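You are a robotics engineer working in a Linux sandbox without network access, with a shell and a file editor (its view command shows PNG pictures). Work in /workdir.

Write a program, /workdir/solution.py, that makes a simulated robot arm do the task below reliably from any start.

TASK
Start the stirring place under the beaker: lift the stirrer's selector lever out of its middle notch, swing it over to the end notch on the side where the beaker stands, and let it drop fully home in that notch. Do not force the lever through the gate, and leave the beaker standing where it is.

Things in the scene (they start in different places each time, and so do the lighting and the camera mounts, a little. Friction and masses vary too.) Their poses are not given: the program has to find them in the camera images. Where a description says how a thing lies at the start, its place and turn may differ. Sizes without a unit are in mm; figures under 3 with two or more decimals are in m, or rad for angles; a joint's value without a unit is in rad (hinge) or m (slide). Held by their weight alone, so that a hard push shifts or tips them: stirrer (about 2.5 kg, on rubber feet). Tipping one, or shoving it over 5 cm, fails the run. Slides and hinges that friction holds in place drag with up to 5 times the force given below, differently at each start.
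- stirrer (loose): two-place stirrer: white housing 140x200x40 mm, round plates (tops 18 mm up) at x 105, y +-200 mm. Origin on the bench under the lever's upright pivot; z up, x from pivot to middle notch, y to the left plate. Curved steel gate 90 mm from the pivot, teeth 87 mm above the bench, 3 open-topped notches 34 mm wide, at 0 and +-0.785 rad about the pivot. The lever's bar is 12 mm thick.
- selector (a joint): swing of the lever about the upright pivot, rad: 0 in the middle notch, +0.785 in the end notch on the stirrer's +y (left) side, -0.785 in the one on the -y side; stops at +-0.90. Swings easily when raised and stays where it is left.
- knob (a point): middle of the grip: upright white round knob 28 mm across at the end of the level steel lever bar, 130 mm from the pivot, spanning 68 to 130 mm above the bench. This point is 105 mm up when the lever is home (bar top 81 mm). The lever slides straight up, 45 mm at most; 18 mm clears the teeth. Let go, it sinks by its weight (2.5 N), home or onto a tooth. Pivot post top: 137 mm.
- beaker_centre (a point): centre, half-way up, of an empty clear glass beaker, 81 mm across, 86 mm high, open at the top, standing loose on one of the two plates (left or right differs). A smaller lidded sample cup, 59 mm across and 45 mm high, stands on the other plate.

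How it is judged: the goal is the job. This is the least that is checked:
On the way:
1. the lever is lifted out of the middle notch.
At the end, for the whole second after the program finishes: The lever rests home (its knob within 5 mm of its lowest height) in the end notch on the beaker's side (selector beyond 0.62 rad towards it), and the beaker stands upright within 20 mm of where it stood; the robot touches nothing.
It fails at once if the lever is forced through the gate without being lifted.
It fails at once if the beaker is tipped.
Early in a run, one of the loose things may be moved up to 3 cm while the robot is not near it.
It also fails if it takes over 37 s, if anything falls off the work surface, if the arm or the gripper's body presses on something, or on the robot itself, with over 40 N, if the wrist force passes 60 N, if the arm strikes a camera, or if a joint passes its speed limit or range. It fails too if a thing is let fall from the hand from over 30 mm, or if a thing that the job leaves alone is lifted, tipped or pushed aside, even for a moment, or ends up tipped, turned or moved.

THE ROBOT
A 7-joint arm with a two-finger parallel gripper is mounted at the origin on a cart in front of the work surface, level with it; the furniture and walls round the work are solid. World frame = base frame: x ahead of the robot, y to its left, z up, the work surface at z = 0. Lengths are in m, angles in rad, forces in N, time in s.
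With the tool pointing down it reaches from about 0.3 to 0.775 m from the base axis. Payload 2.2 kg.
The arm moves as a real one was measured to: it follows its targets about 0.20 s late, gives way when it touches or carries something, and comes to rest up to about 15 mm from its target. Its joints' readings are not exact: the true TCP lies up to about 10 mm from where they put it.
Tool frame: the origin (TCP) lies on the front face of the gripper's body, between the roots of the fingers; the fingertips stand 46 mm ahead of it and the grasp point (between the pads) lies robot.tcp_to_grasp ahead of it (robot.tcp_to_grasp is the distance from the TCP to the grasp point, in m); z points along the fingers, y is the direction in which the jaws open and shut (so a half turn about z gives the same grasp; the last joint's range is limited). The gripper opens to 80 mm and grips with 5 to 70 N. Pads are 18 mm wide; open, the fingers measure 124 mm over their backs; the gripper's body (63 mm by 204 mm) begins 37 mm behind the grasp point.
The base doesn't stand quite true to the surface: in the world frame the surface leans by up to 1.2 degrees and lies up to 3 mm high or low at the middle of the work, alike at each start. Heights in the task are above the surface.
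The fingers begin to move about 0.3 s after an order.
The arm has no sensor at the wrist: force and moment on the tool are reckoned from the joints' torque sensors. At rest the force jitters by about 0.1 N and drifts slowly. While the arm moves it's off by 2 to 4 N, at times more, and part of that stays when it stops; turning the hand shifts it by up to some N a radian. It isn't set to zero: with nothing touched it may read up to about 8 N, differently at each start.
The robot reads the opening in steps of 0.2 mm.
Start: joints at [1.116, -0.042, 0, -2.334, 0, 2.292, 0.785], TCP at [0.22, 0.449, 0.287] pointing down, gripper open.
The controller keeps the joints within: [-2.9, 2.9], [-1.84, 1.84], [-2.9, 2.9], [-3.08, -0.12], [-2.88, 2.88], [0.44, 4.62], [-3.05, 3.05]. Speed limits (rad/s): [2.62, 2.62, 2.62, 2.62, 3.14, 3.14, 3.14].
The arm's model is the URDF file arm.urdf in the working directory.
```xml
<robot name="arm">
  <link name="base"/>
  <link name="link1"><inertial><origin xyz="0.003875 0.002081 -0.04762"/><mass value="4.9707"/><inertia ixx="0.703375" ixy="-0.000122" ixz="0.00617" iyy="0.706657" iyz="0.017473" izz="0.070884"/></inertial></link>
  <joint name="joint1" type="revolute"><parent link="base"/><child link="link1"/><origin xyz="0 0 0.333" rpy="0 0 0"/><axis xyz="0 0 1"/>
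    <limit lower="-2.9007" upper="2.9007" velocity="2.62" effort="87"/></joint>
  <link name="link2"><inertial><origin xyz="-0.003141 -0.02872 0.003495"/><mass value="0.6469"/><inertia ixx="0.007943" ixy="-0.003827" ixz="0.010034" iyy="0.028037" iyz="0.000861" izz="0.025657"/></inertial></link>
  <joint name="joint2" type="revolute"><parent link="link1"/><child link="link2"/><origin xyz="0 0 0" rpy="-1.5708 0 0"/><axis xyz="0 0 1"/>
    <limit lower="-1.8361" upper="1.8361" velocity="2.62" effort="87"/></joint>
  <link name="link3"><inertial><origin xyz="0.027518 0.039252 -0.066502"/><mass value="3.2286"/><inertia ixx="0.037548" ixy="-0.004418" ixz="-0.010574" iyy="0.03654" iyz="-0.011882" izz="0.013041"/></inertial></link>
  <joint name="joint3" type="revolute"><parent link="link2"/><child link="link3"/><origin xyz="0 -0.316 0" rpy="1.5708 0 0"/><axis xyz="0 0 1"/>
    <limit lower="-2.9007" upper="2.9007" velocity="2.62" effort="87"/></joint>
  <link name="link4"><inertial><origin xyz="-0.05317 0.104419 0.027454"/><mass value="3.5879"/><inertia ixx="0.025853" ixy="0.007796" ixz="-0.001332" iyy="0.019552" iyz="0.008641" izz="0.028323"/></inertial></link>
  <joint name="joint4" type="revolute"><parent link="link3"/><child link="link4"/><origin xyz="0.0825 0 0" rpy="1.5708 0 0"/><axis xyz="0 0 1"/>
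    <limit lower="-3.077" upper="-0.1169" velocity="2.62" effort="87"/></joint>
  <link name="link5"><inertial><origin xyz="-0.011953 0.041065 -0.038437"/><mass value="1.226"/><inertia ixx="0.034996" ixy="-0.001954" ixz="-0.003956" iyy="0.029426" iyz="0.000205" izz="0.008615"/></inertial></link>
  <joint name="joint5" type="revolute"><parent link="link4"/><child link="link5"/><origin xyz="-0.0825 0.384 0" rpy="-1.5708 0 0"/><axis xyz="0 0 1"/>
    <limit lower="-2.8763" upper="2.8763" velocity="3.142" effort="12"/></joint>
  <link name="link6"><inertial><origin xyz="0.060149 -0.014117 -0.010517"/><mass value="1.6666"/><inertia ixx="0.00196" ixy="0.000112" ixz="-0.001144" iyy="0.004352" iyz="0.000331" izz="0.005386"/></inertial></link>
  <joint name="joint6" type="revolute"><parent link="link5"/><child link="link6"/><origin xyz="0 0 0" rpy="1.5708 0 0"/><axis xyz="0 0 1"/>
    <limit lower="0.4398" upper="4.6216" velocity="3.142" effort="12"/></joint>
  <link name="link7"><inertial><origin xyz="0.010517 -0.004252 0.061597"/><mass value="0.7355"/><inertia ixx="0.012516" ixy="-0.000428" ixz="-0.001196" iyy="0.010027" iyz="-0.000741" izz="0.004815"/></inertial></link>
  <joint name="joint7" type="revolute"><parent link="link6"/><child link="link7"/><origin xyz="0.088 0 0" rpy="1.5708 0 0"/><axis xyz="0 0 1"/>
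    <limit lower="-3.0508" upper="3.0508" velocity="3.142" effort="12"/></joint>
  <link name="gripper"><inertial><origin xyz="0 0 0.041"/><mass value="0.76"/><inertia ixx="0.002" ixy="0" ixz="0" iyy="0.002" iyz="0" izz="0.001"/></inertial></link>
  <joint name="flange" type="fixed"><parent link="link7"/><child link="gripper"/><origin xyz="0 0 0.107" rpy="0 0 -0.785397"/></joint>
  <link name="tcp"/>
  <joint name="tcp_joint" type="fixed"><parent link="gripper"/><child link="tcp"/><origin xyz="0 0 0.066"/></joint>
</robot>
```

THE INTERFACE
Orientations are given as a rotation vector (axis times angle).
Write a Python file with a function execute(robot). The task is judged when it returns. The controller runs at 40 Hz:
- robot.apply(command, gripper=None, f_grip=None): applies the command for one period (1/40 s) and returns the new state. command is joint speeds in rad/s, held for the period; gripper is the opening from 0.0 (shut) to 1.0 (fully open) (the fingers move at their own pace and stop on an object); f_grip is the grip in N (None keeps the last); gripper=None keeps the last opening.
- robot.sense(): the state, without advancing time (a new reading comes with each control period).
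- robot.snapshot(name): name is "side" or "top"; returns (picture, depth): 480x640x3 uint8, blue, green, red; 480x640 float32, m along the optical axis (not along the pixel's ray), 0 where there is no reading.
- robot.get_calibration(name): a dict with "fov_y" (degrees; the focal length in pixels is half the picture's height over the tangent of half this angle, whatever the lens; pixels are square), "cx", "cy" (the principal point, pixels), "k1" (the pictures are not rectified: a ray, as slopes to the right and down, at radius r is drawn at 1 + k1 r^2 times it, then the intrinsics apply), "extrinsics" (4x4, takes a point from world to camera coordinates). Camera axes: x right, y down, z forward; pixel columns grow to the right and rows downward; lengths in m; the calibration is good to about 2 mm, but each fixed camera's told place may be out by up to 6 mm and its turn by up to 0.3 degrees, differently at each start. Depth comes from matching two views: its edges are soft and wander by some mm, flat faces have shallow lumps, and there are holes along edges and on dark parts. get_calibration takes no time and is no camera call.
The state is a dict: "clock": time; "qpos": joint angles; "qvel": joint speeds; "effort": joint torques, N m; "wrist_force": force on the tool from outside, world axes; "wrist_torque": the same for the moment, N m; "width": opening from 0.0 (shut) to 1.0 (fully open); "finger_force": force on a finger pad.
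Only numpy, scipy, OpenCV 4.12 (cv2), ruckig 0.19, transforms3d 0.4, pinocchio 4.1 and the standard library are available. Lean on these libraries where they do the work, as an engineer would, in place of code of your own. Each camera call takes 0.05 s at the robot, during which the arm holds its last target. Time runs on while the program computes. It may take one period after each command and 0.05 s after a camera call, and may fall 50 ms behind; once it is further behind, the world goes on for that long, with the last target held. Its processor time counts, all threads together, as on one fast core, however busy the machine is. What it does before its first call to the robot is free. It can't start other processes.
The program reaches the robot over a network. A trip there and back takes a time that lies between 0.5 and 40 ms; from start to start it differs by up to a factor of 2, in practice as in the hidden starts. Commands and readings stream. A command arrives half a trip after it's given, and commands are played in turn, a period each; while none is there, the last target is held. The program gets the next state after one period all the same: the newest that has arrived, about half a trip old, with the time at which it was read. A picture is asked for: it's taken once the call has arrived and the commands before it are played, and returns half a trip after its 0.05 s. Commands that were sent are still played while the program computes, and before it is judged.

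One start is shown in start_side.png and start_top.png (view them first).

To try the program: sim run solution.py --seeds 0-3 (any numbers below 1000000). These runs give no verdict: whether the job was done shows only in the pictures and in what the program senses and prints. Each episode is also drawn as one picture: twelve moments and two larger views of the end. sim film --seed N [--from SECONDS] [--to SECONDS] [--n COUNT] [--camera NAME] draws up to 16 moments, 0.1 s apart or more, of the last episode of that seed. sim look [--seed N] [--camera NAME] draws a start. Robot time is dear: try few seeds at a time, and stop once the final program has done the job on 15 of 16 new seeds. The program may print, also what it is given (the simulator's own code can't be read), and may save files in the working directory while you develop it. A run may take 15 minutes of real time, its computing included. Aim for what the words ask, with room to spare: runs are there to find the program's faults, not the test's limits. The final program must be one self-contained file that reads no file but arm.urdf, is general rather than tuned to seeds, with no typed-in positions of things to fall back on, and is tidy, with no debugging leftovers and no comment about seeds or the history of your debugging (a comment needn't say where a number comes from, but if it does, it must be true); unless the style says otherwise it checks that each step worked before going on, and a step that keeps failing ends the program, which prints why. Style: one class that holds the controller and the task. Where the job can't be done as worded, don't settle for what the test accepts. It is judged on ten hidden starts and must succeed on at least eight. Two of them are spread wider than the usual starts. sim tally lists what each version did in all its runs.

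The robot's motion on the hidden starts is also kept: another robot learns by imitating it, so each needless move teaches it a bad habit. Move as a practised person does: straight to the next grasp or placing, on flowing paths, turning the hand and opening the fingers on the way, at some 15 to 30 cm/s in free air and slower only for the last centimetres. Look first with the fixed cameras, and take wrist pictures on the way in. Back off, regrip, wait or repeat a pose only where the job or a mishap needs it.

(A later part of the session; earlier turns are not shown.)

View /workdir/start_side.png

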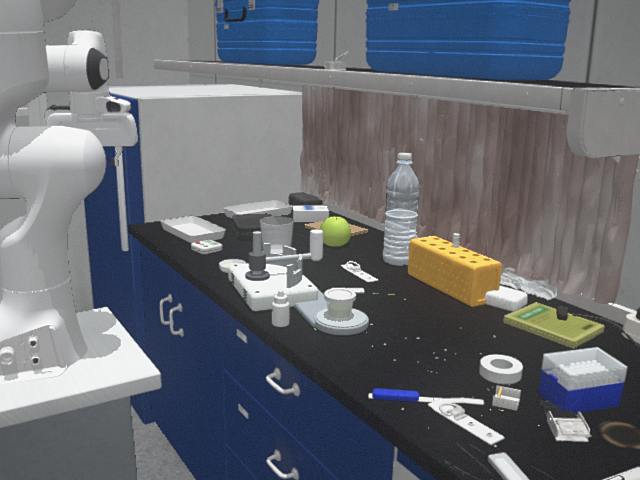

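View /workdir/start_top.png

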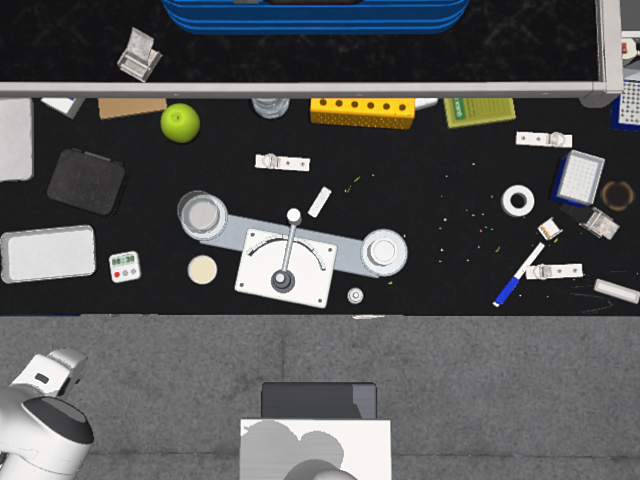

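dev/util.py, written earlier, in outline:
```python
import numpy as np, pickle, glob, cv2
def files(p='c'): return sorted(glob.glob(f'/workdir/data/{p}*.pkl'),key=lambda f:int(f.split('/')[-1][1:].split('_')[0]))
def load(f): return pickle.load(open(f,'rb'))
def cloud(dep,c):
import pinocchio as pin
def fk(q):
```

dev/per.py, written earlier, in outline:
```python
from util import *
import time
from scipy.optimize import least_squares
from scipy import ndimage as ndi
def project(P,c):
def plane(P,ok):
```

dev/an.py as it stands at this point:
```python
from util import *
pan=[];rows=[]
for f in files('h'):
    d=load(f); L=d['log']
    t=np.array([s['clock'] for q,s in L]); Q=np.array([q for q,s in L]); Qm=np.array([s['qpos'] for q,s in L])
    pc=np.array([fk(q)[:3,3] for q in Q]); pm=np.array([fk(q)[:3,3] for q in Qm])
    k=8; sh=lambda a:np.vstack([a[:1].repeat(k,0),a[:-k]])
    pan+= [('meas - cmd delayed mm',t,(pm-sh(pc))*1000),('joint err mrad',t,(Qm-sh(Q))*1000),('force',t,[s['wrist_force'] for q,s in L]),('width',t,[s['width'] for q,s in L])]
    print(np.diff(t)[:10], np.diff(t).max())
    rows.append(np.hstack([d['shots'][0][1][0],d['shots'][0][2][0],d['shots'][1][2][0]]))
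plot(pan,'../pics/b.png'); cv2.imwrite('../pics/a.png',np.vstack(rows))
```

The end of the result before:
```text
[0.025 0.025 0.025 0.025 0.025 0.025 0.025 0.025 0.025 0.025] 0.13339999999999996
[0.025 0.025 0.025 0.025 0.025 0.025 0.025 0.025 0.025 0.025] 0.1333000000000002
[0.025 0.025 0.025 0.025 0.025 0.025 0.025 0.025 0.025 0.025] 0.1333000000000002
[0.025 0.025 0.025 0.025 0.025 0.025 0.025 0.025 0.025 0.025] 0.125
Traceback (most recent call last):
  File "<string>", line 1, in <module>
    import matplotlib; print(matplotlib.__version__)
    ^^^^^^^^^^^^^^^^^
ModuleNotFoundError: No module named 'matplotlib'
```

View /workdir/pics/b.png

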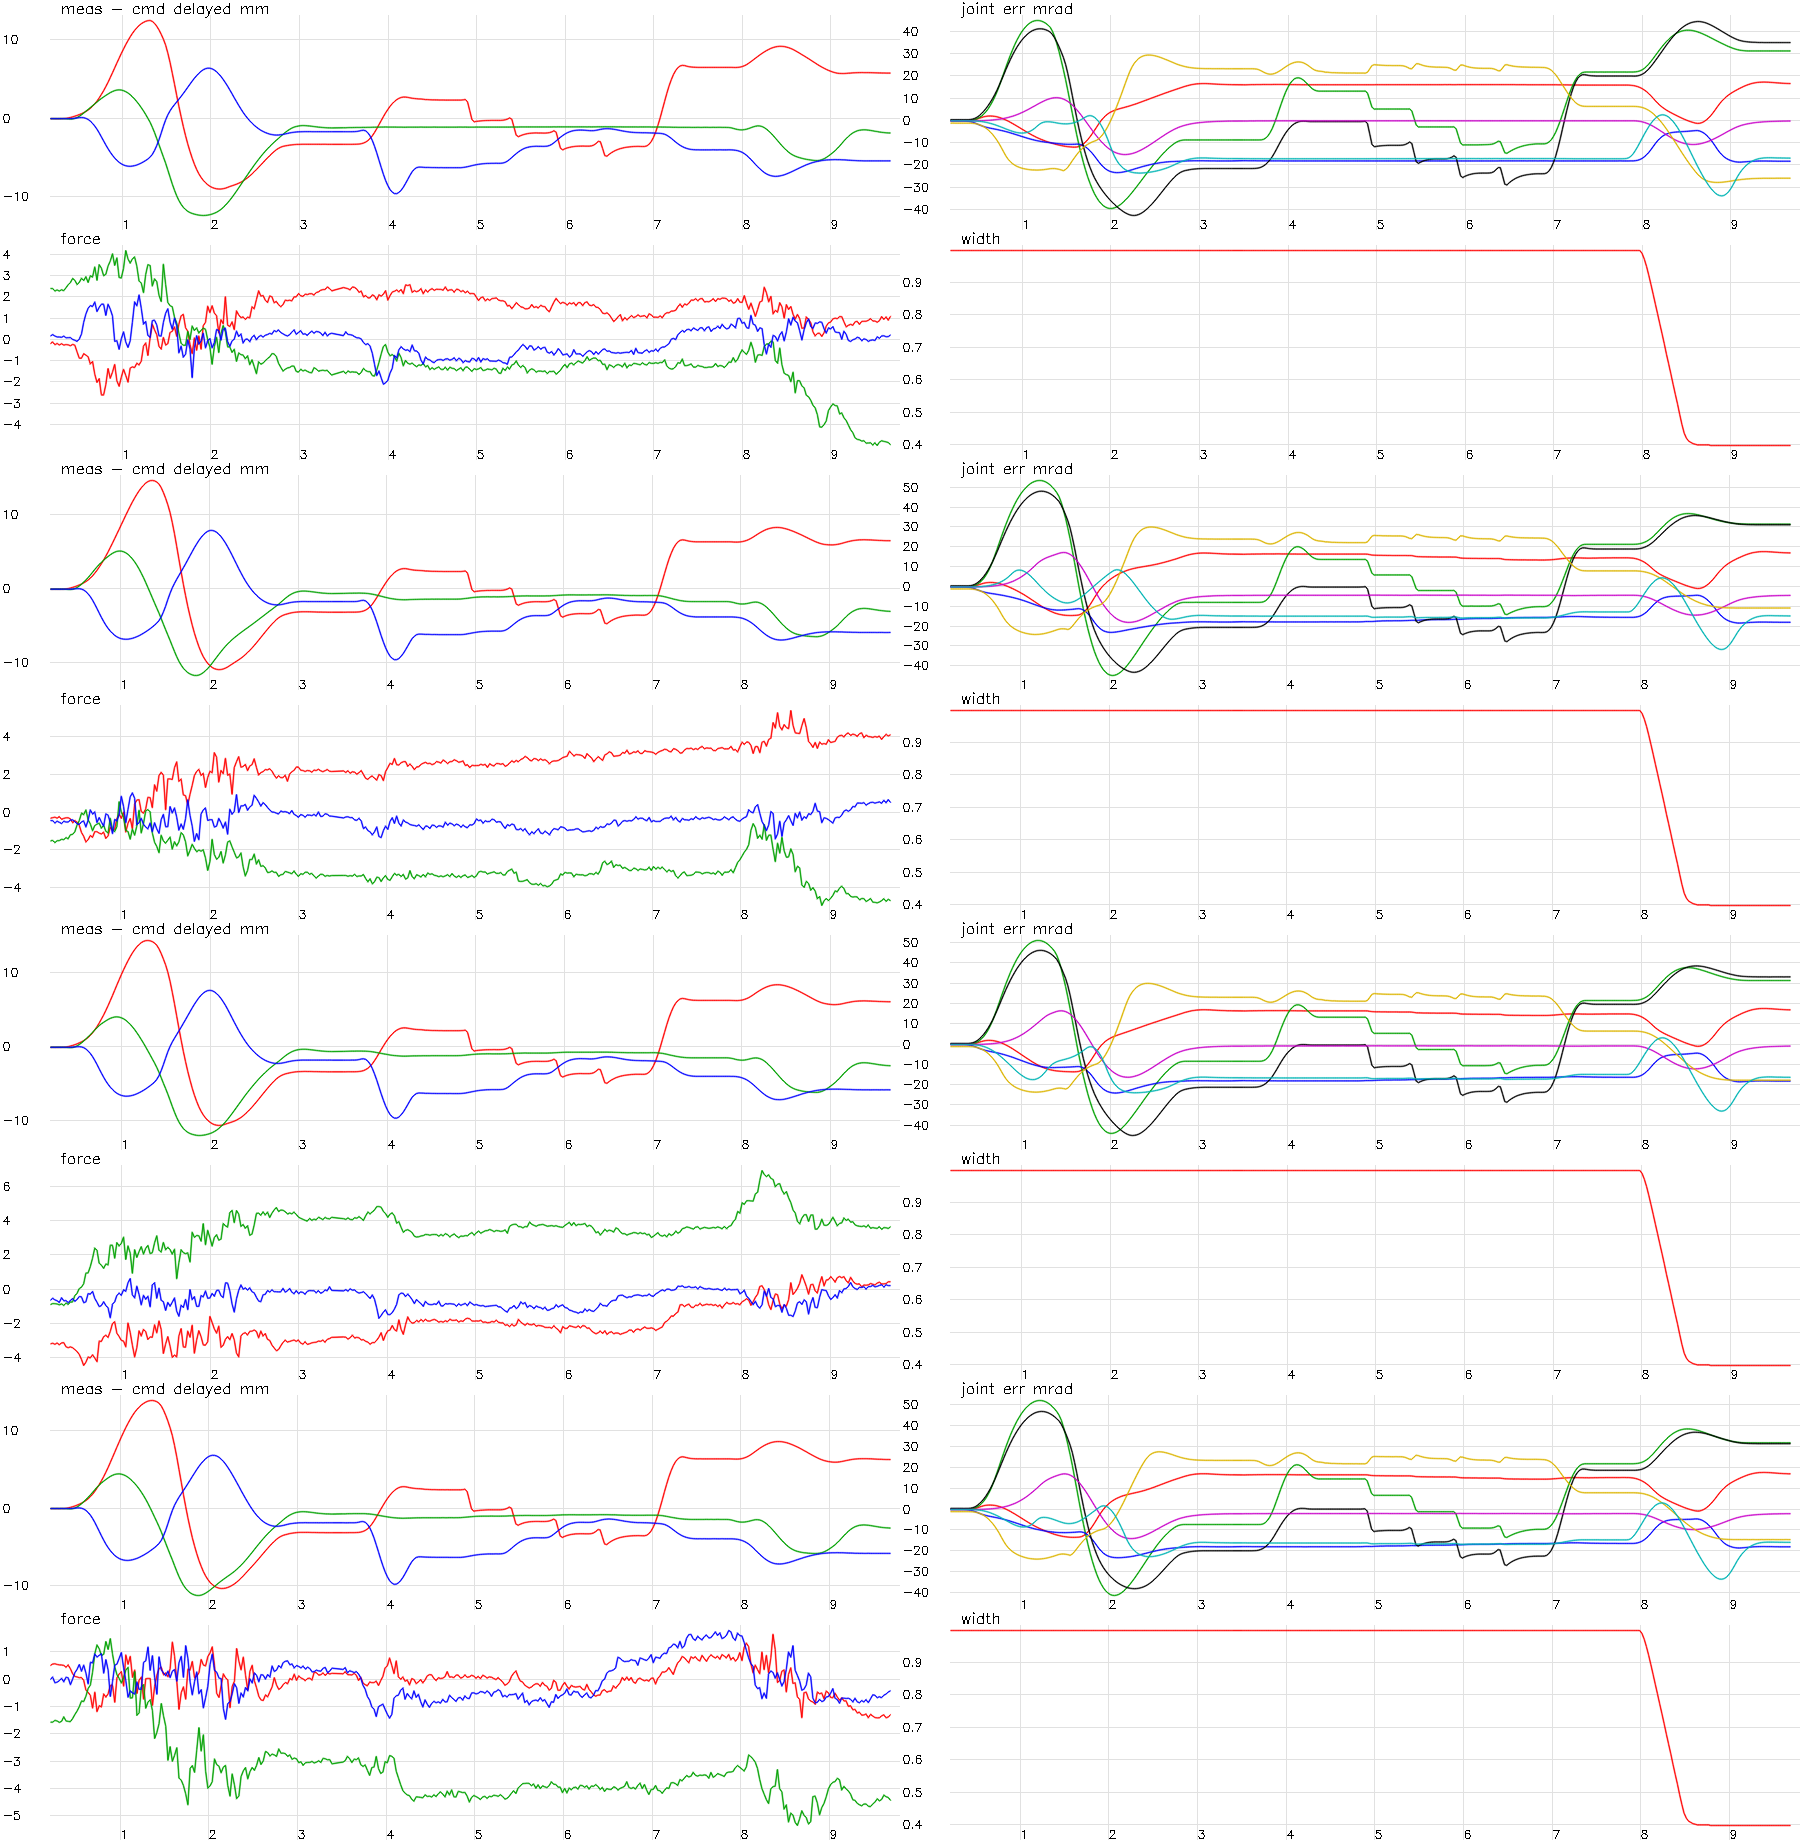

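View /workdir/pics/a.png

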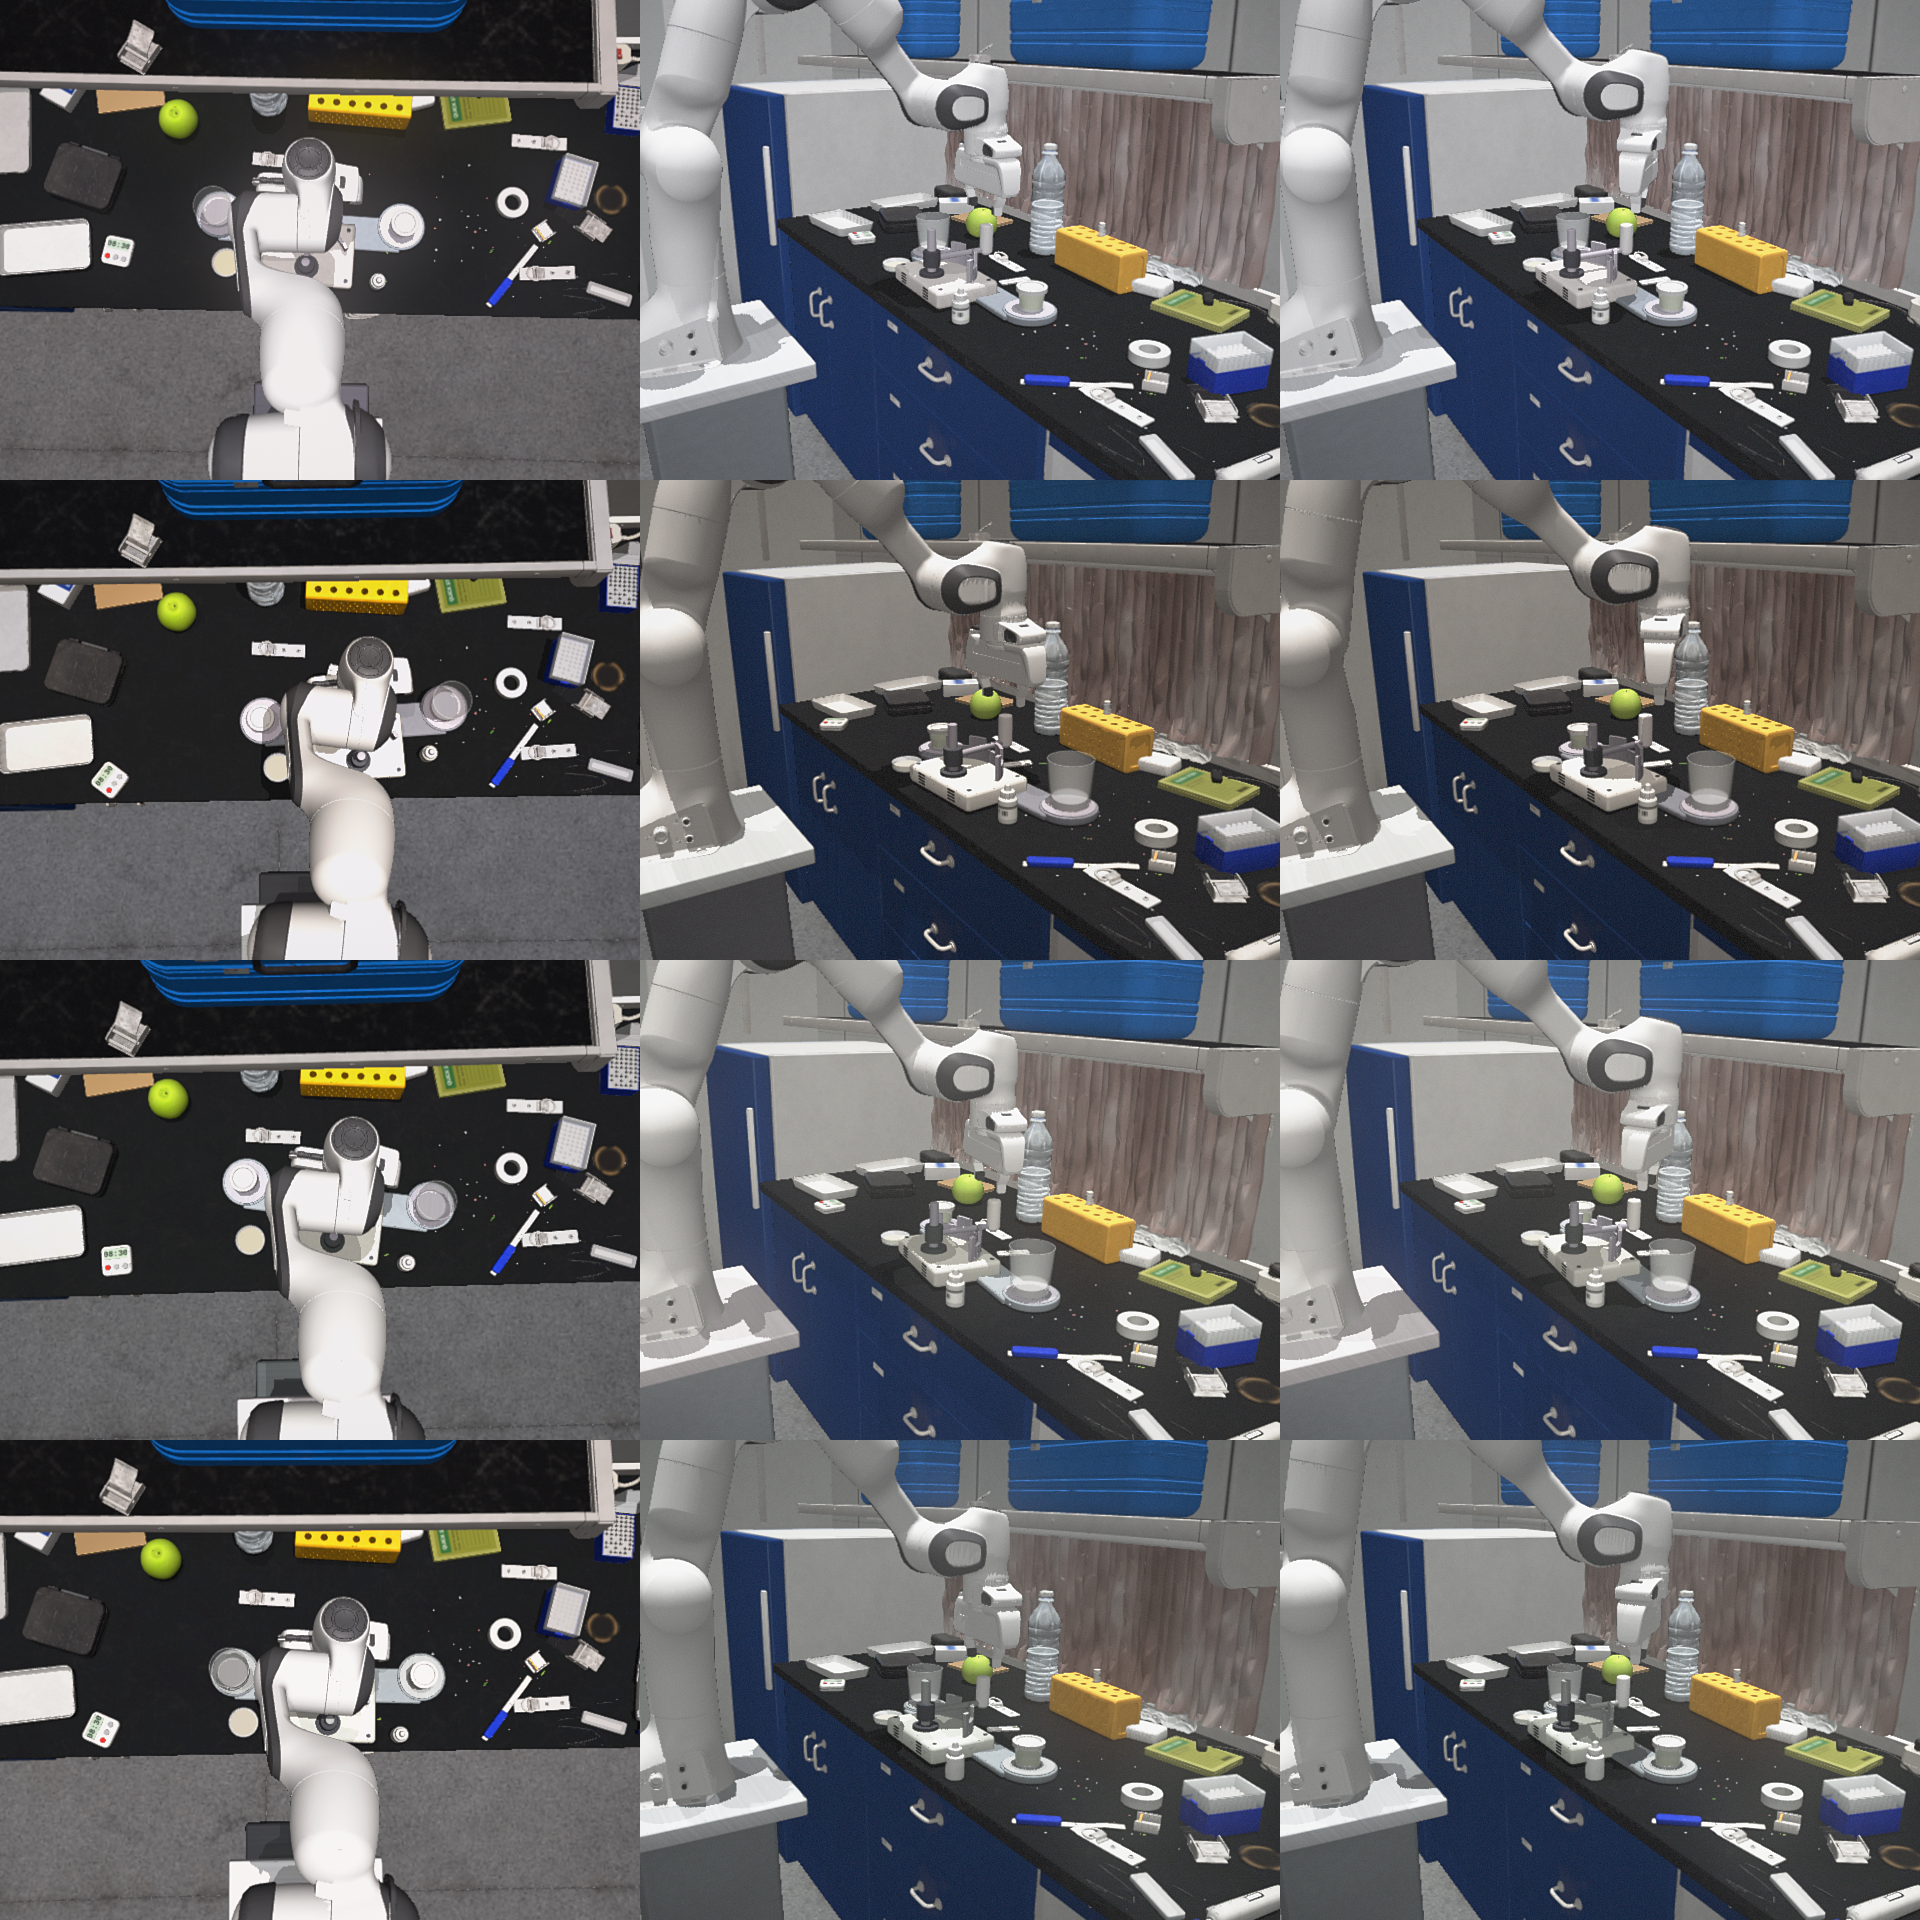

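```bash
cd /workdir/dev; cat > ident.py <<'E'
from util import *
from scipy.optimize import least_squares
from scipy.signal import savgol_filter
np.set_printoptions(precision=3,suppress=True,linewidth=150)
S=[]
for f in files('h'):
    L=load(f)['log']
    t=np.array([s['clock'] for q,s in L]); Q=np.array([q for q,s in L]); Qm=np.array([s['qpos'] for q,s in L])
    V=savgol_filter(Qm,5,3,1,.025,axis=0); A=savgol_filter(Qm,7,3,2,.025,axis=0)
    J=np.array([pin.computeFrameJacobian(M,D,q,F,pin.LOCAL_WORLD_ALIGNED).copy() for q in Qm])
    tau=np.array([pin.rnea(M,D,q,v,a).copy()-pin.computeGeneralizedGravity(M,D,q) for q,v,a in zip(Qm,V,A)])
    S.append((Q,Qm,V,A,J,tau))
def res(x,delay):
    Kq,Dq,fr,kx,dx,arm=x[:7],x[7:14],x[14:21],x[21:23],x[23:25],x[25]
    out=[]
    for Q,Qm,V,A,J,tau in S:
        i=np.arange(len(Q)); Qd=np.stack([np.interp(i-delay,i,Q[:,k]) for k in range(7)],1); e=Qd-Qm
        w=np.einsum('nij,nj->ni',J,e)*np.repeat(kx,3)-np.einsum('nij,nj->ni',J,V)*np.repeat(dx,3)
        r=Kq*e-Dq*V+np.einsum('nij,ni->nj',J,w)-fr*np.sign(V)-tau-arm*A
        out.append(r[abs(V)>.015])
    return np.concatenate(out)
x0=np.r_[40,30,50,25,35,25,10,4,6,5,5,3,2,1,[.5]*7,400,15,37,2,.1]
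for dl in (0,1,2,3,4,5):
    r=least_squares(lambda x:np.r_[res(x,dl),.3*(x-x0)/x0],x0,loss='soft_l1',f_scale=.2); x=r.x
    print(dl,res(x,dl).std().round(3),x[:7],x[7:14],x[14:21],x[21:],sep='\n  ')
E
python ident.py
cat > v2.py <<'E'
from per import *
rows=[]
for f in files('h'):
    d=load(f); s,top,side=d['shots'][0]; T=fk(s['qpos']); row=[]
    for (im,dep),cal in ((side,d['side_cal']),(top,d['top_cal'])):
        u,v=project(T[:3,3],cal).astype(int); sl=(slice(v-55,v+65),slice(u-60,u+60)) if cal is d['side_cal'] else (slice(v-70,v+50),slice(u-60,u+60))
        a=cv2.resize(im[sl],None,fx=4,fy=4,interpolation=cv2.INTER_CUBIC)
        z0=(cal['extrinsics']@T[:,3])[2]
        z=cv2.applyColorMap(np.clip((dep-z0+.15)/.3*255,0,255).astype(np.uint8),cv2.COLORMAP_TURBO); z[dep==0]=0
        z=cv2.resize(z[sl],None,fx=4,fy=4,interpolation=cv2.INTER_NEAREST)
        pts=np.array([[x,y,zz] for x in(-.009,.009) for y in(-.04,.04) for zz in (.046,)]+[[x,y,0] for x in(-.0315,.0315) for y in(-.102,.102)]+[[0,0,-.28]])
        for p in project(pts@T[:3,:3].T+T[:3,3],cal):
            p=((p-[sl[1].start,sl[0].start]+.5)*4).astype(int)
            for o in(a,z): cv2.circle(o,tuple(map(int,p)),2,(0,0,255),-1)
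        row+=[a,z]
    rows.append(np.hstack(row))
cv2.imwrite('../pics/a.png',np.vstack(rows))
E
python v2.py
```

View /workdir/pics/a.png

```text
0
  0.209
  [27.529 15.062 30.295  3.776 22.993 13.117 -8.914]
  [ 5.274  2.513  1.935  2.183  3.042  3.    -1.422]
  [ 0.614  0.811  0.358  0.099  0.577  0.294 -0.049]
  [131.774   6.715  19.486   1.091  -0.002]
1
  0.234
  [35.464 13.12  24.703  9.443 22.235 19.964 -7.167]
  [ 5.753  1.731  0.796  3.382  3.063  3.694 -0.965]
  [ 0.645  0.887  0.331  0.287  0.604  0.437 -0.005]
  [179.316   7.301  23.75    1.072   0.007]
2
  0.262
  [46.06   8.052 15.111 16.796 21.609 27.463 -4.161]
  [ 6.135  0.502 -0.776  4.66   3.077  4.132 -0.423]
  [0.673 0.907 0.25  0.522 0.623 0.587 0.058]
  [237.438   7.861  27.354   1.035  -0.015]
3
  0.291
  [34.026 -4.119  0.246 26.799 14.609 36.957 12.686]
  [ 3.678 -1.32  -1.98   6.144  3.115  4.298  1.328]
  [0.377 0.687 0.064 0.845 0.692 0.776 0.367]
  [319.765   9.102  29.7     1.299  -0.086]
4
  0.305
  [-14.132 -11.473 -19.79   31.531   5.676  33.612  39.242]
  [-1.16  -1.854 -5.183  6.067  3.144  2.866  2.893]
  [-0.35   0.436 -0.197  0.985  0.77   0.68   0.831]
  [335.361   9.078  23.162   1.554  -0.247]
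5
  0.297
  [-61.922  -6.903 -36.971  24.398  12.085  18.229  48.504]
  [-3.661 -0.84  -8.803  3.935  3.137  0.977  2.207]
  [-1.032  0.305 -0.407  0.756  0.756  0.302  0.919]
  [241.384   3.388  12.025   1.108  -0.374]
```

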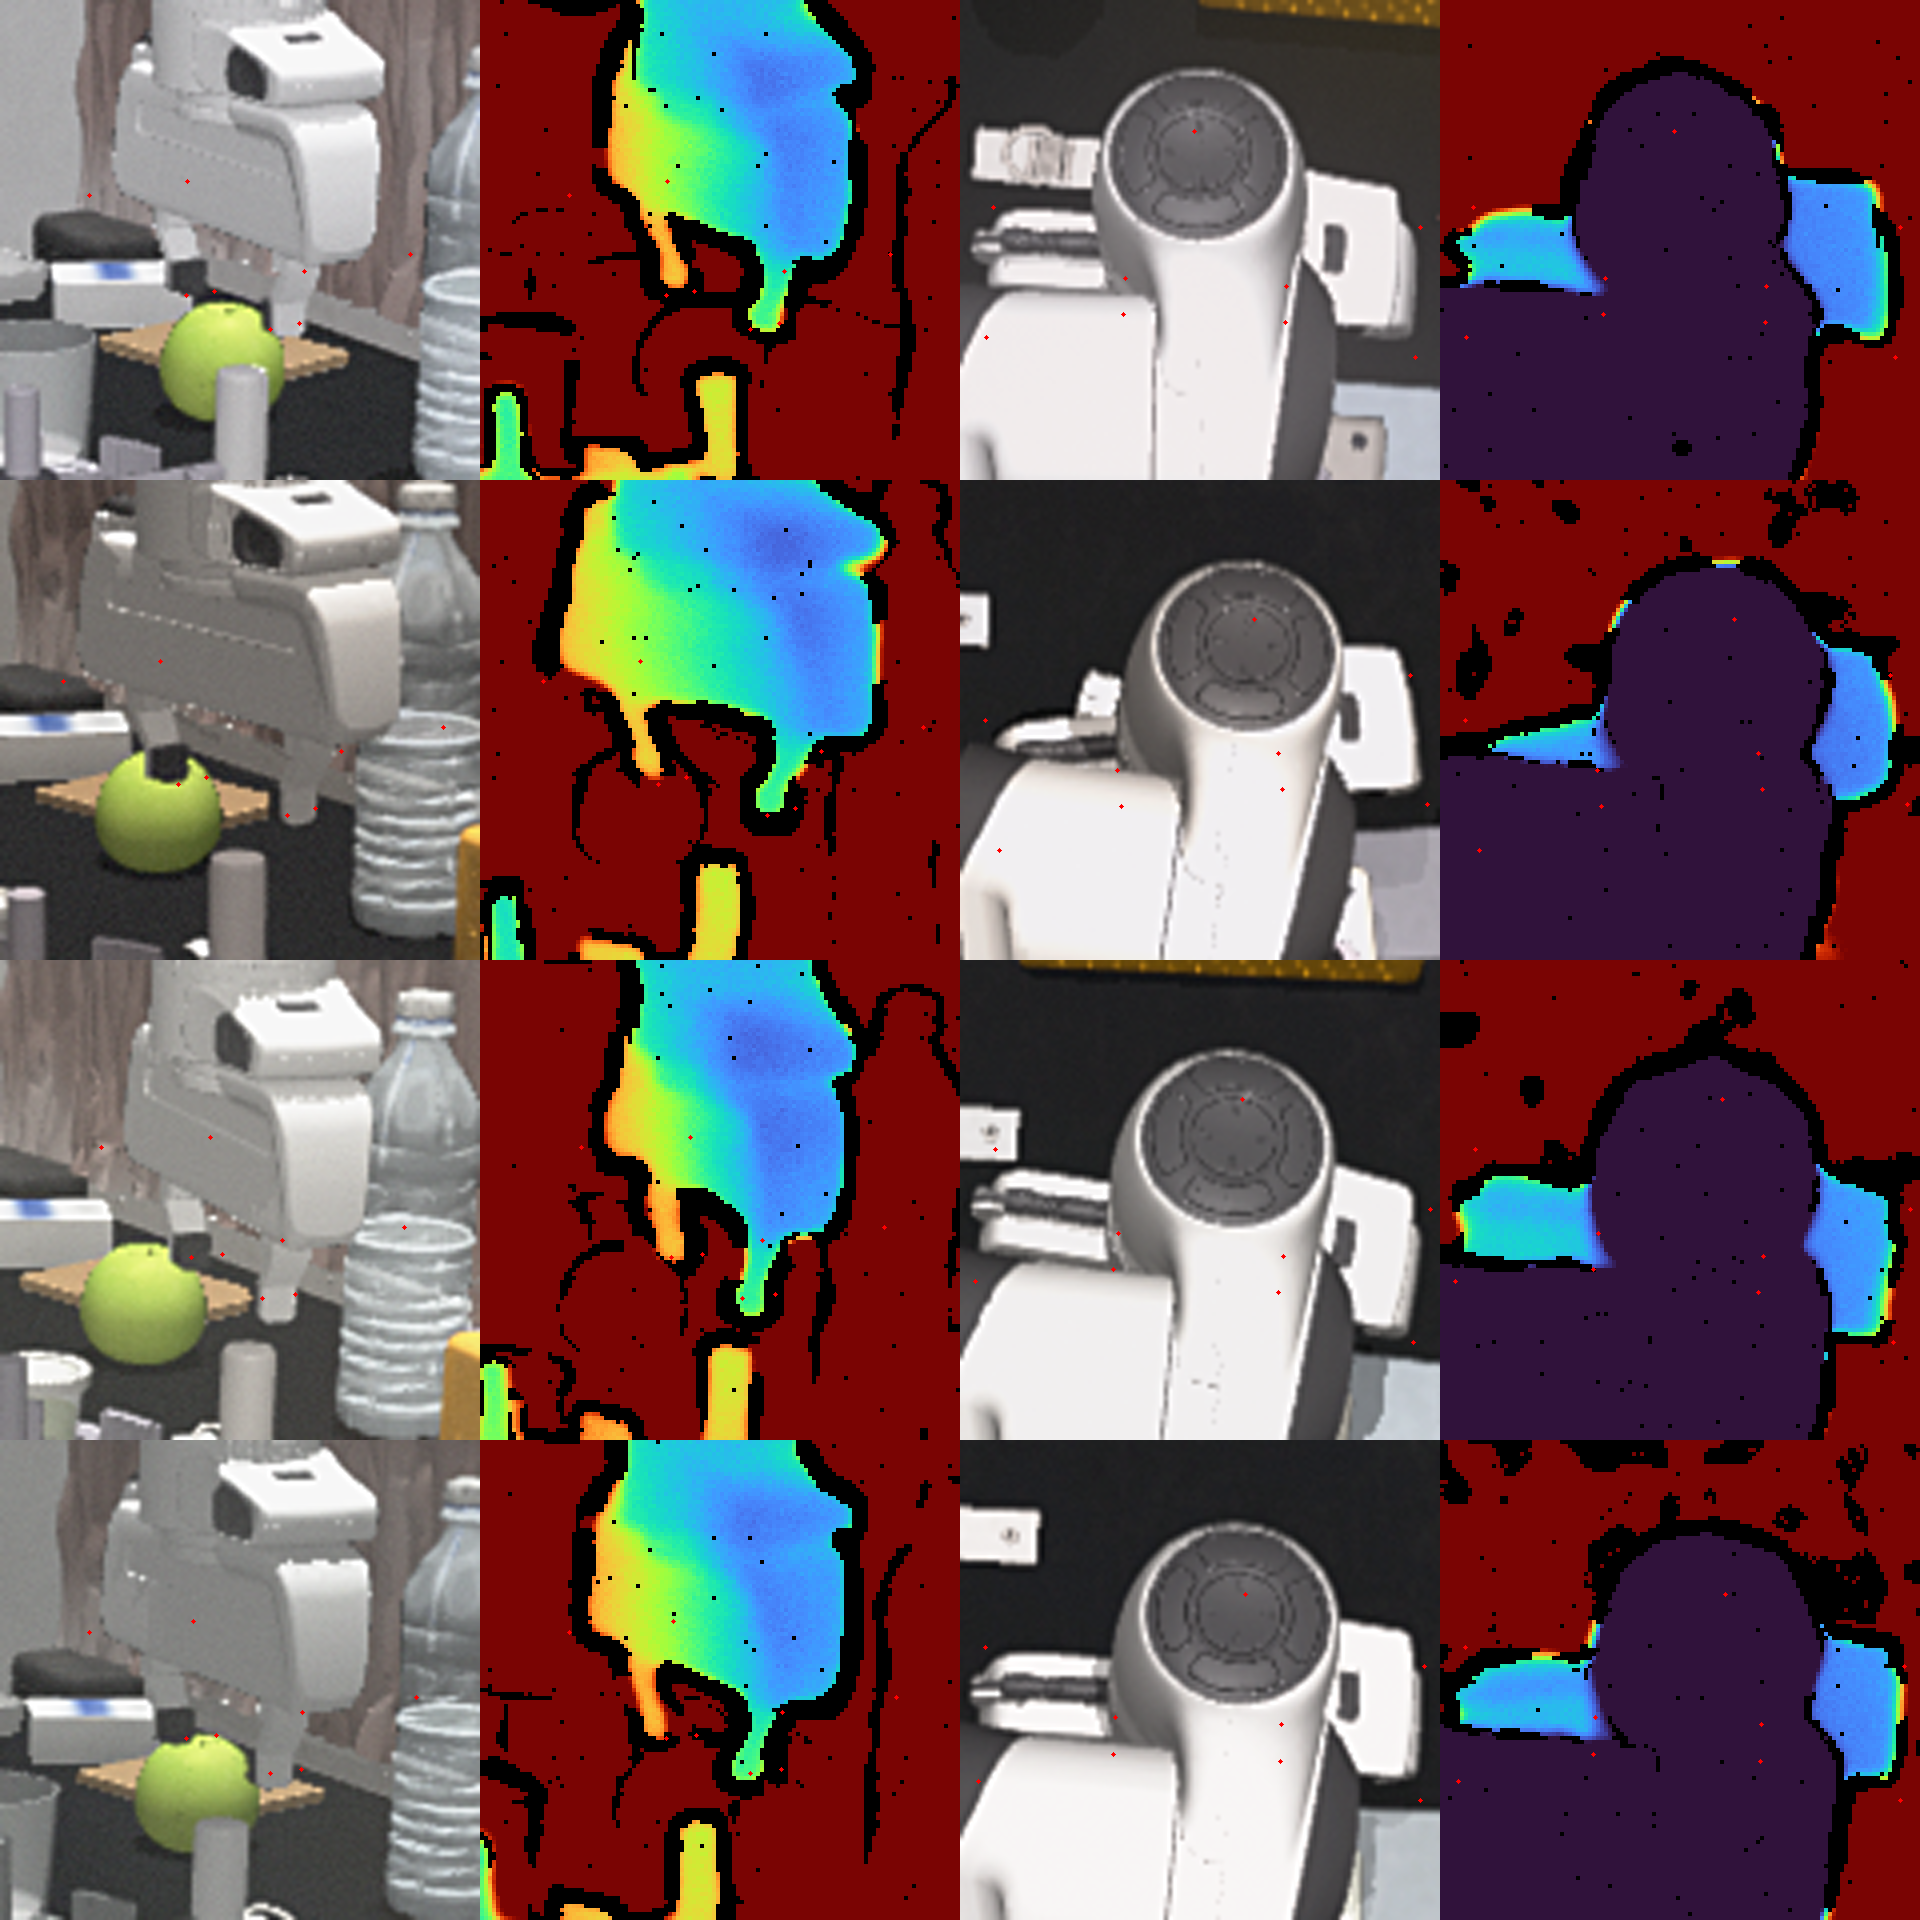

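```bash
cd /workdir/dev; cat > ident2.py <<'E'
from util import *
from scipy.optimize import least_squares
np.set_printoptions(precision=3,suppress=True,linewidth=150)
S=[]
for f in files('h'):
    L=load(f)['log']
    t=np.array([s['clock'] for q,s in L]); Q=np.array([q for q,s in L]); Qm=np.array([s['qpos'] for q,s in L])
    J=np.array([pin.computeFrameJacobian(M,D,q,F,pin.LOCAL_WORLD_ALIGNED).copy() for q in Qm])
    Ms=np.array([pin.crba(M,D,q).copy() for q in Qm]); Ms=np.triu(Ms)+np.triu(Ms,1).transpose(0,2,1)
    S.append((Q,Qm,J,Ms))
Q,Qm,J,Ms=[np.stack([s[k] for s in S],1) for k in range(4)]
x0=np.r_[40,30,50,25,35,25,10,4,6,5,5,3,2,1,[.5]*7,400,15,37,2,.1,1.5]
def sim(X):
    X=np.atleast_2d(X); B=len(X); n=Q.shape[1]
    Kq,Dq,fr=X[:,None,:7],X[:,None,7:14],X[:,None,14:21]; kx=np.repeat(X[:,21:23],3,1); dx=np.repeat(X[:,23:25],3,1)
    q=np.tile(Qm[0],(B,1,1)); v=q*0; out=[]; h=.025/3; I=np.eye(7); fs=q*0
    for i in range(len(Q)):
        K=np.einsum('nij,bi,nik->bnjk',J[i],kx,J[i])+Kq[...,None]*I; Dm=np.einsum('nij,bi,nik->bnjk',J[i],dx,J[i])+Dq[...,None]*I
        Mm=Ms[i]+X[:,25,None,None,None]*I
        A=Mm/h+Dm
        for k in range(3):
            tt=np.clip(i-1+(k+1)/3-X[:,26],0,len(Q)-1.001); a=tt.astype(int); w=(tt-a)[:,None,None]
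            qd=Q[a]*(1-w)+Q[a+1]*w
            b=(K@(qd-q)[...,None]+Mm@v[...,None]/h)[...,0]
            for it in range(4):
                for j in range(7):
                    r=b[...,j]-(A[...,j,:]*v).sum(-1)+A[...,j,j]*v[...,j]
                    v[...,j]=np.sign(r)*np.maximum(abs(r)-fr[...,j],0)/A[...,j,j]
            q=q+h*v
        out.append(q)
    return np.stack(out,1)
def res(X):
    X=np.atleast_2d(X); e=sim(X)-Qm
    return np.concatenate([e.reshape(len(X),-1)*100,np.einsum('tnij,btnj->btni',J[:,:,:3],e).reshape(len(X),-1)*300,1.0*(X-x0)/x0],1)
def jac(x):
    d=x0*.01; r=res(np.vstack([x,x+np.diag(d)])); return ((r[1:]-r[0])/d[:,None]).T
r=least_squares(lambda x:res(x)[0],x0,jac,x_scale=x0,max_nfev=25,bounds=(0,np.inf)); x=r.x
print(x[:7],x[7:14],x[14:21],x[21:],sep='\n')
e=(sim(x)[0]-Qm); print(e.std((0,1))*1000, np.einsum('tnij,tnj->tni',J[:,:,:3],e).std((0,1))*1000)
E
time python ident2.py
```

```bash
cd /workdir/dev; cat > v3.py <<'E'
from per import *
# hand points in the tool frame, stirrer points in the stirrer frame
rows=[];rows2=[]
def sc(P,ij,lo,hi,col,s=2500):
    W=int((hi[0]-lo[0])*s);H=int((hi[1]-lo[1])*s); im=np.full((H,W,3),255,np.uint8)
    for g in np.arange(-.3,.3,.02):
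        c=(0,0,0) if abs(g)<1e-6 else (220,)*3
        cv2.line(im,(int((g-lo[0])*s),0),(int((g-lo[0])*s),H),c); cv2.line(im,(0,int((hi[1]-g)*s)),(W,int((hi[1]-g)*s)),c)
    C=cv2.applyColorMap(np.clip(col*255,0,255).astype(np.uint8)[:,None],cv2.COLORMAP_TURBO)[:,0]
    for p,c in zip(P,C): cv2.circle(im,(int((p[ij[0]]-lo[0])*s),int((hi[1]-p[ij[1]])*s)),1,tuple(map(int,c)),-1)
    return im
for f in files('h'):
    d=load(f); s,top,side=d['shots'][0]; T=fk(s['qpos'])
    P=cloud(side[1],d['side_cal'])[side[1]>0]; L=(P-T[:3,3])@T[:3,:3]
    L=L[(abs(L[:,0])<.06)&(abs(L[:,1])<.13)&(L[:,2]>-.065)&(L[:,2]<.06)]; L[:,2]*=-1
    _,h,c,xy,a,sz=rough(*d['top'],d['top_cal']); R=np.array([[np.cos(a),-np.sin(a),0],[np.sin(a),np.cos(a),0],[0,0,1]])
    K=(P-np.r_[xy,xy@c[:2]+c[2]])@R+[.03,0,0]; K=K[(K[:,2]>.01)&(K[:,2]<.145)&(abs(K[:,1])<.13)&(K[:,0]>-.07)&(K[:,0]<.17)]
    rows.append(np.hstack([sc(L,(0,1),(-.06,-.12),(.06,.12),(L[:,2]+.05)/.12,2000),sc(L,(1,2),(-.12,-.12),(.12,.12),(L[:,0]+.04)/.08,2000),sc(L,(0,2),(-.06,-.12),(.06,.12),(L[:,1]+.1)/.2,2000),
      sc(K,(0,1),(-.07,-.12),(.17,.12),K[:,2]/.14,2000),sc(K,(0,2),(-.07,-.06),(.17,.18),(K[:,1]+.1)/.2,2000)]))
cv2.imwrite('../pics/a.png',np.vstack(rows))
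E
python v3.py
```

View /workdir/pics/a.png

```text
[49.633 24.299 31.874 10.574 94.762 22.815 11.585]
[ 9.508  3.889  0.261  3.357 11.381  3.859  2.257]
[0.9   1.367 0.534 0.426 1.64  0.551 0.334]
[178.491   8.49   27.853   1.861   0.25    0.   ]
[1.645 4.406 1.385 2.898 1.414 1.074 2.225] [0.756 0.861 1.327]

real	0m14.545s
user	0m27.366s
sys	0m0.108s
```

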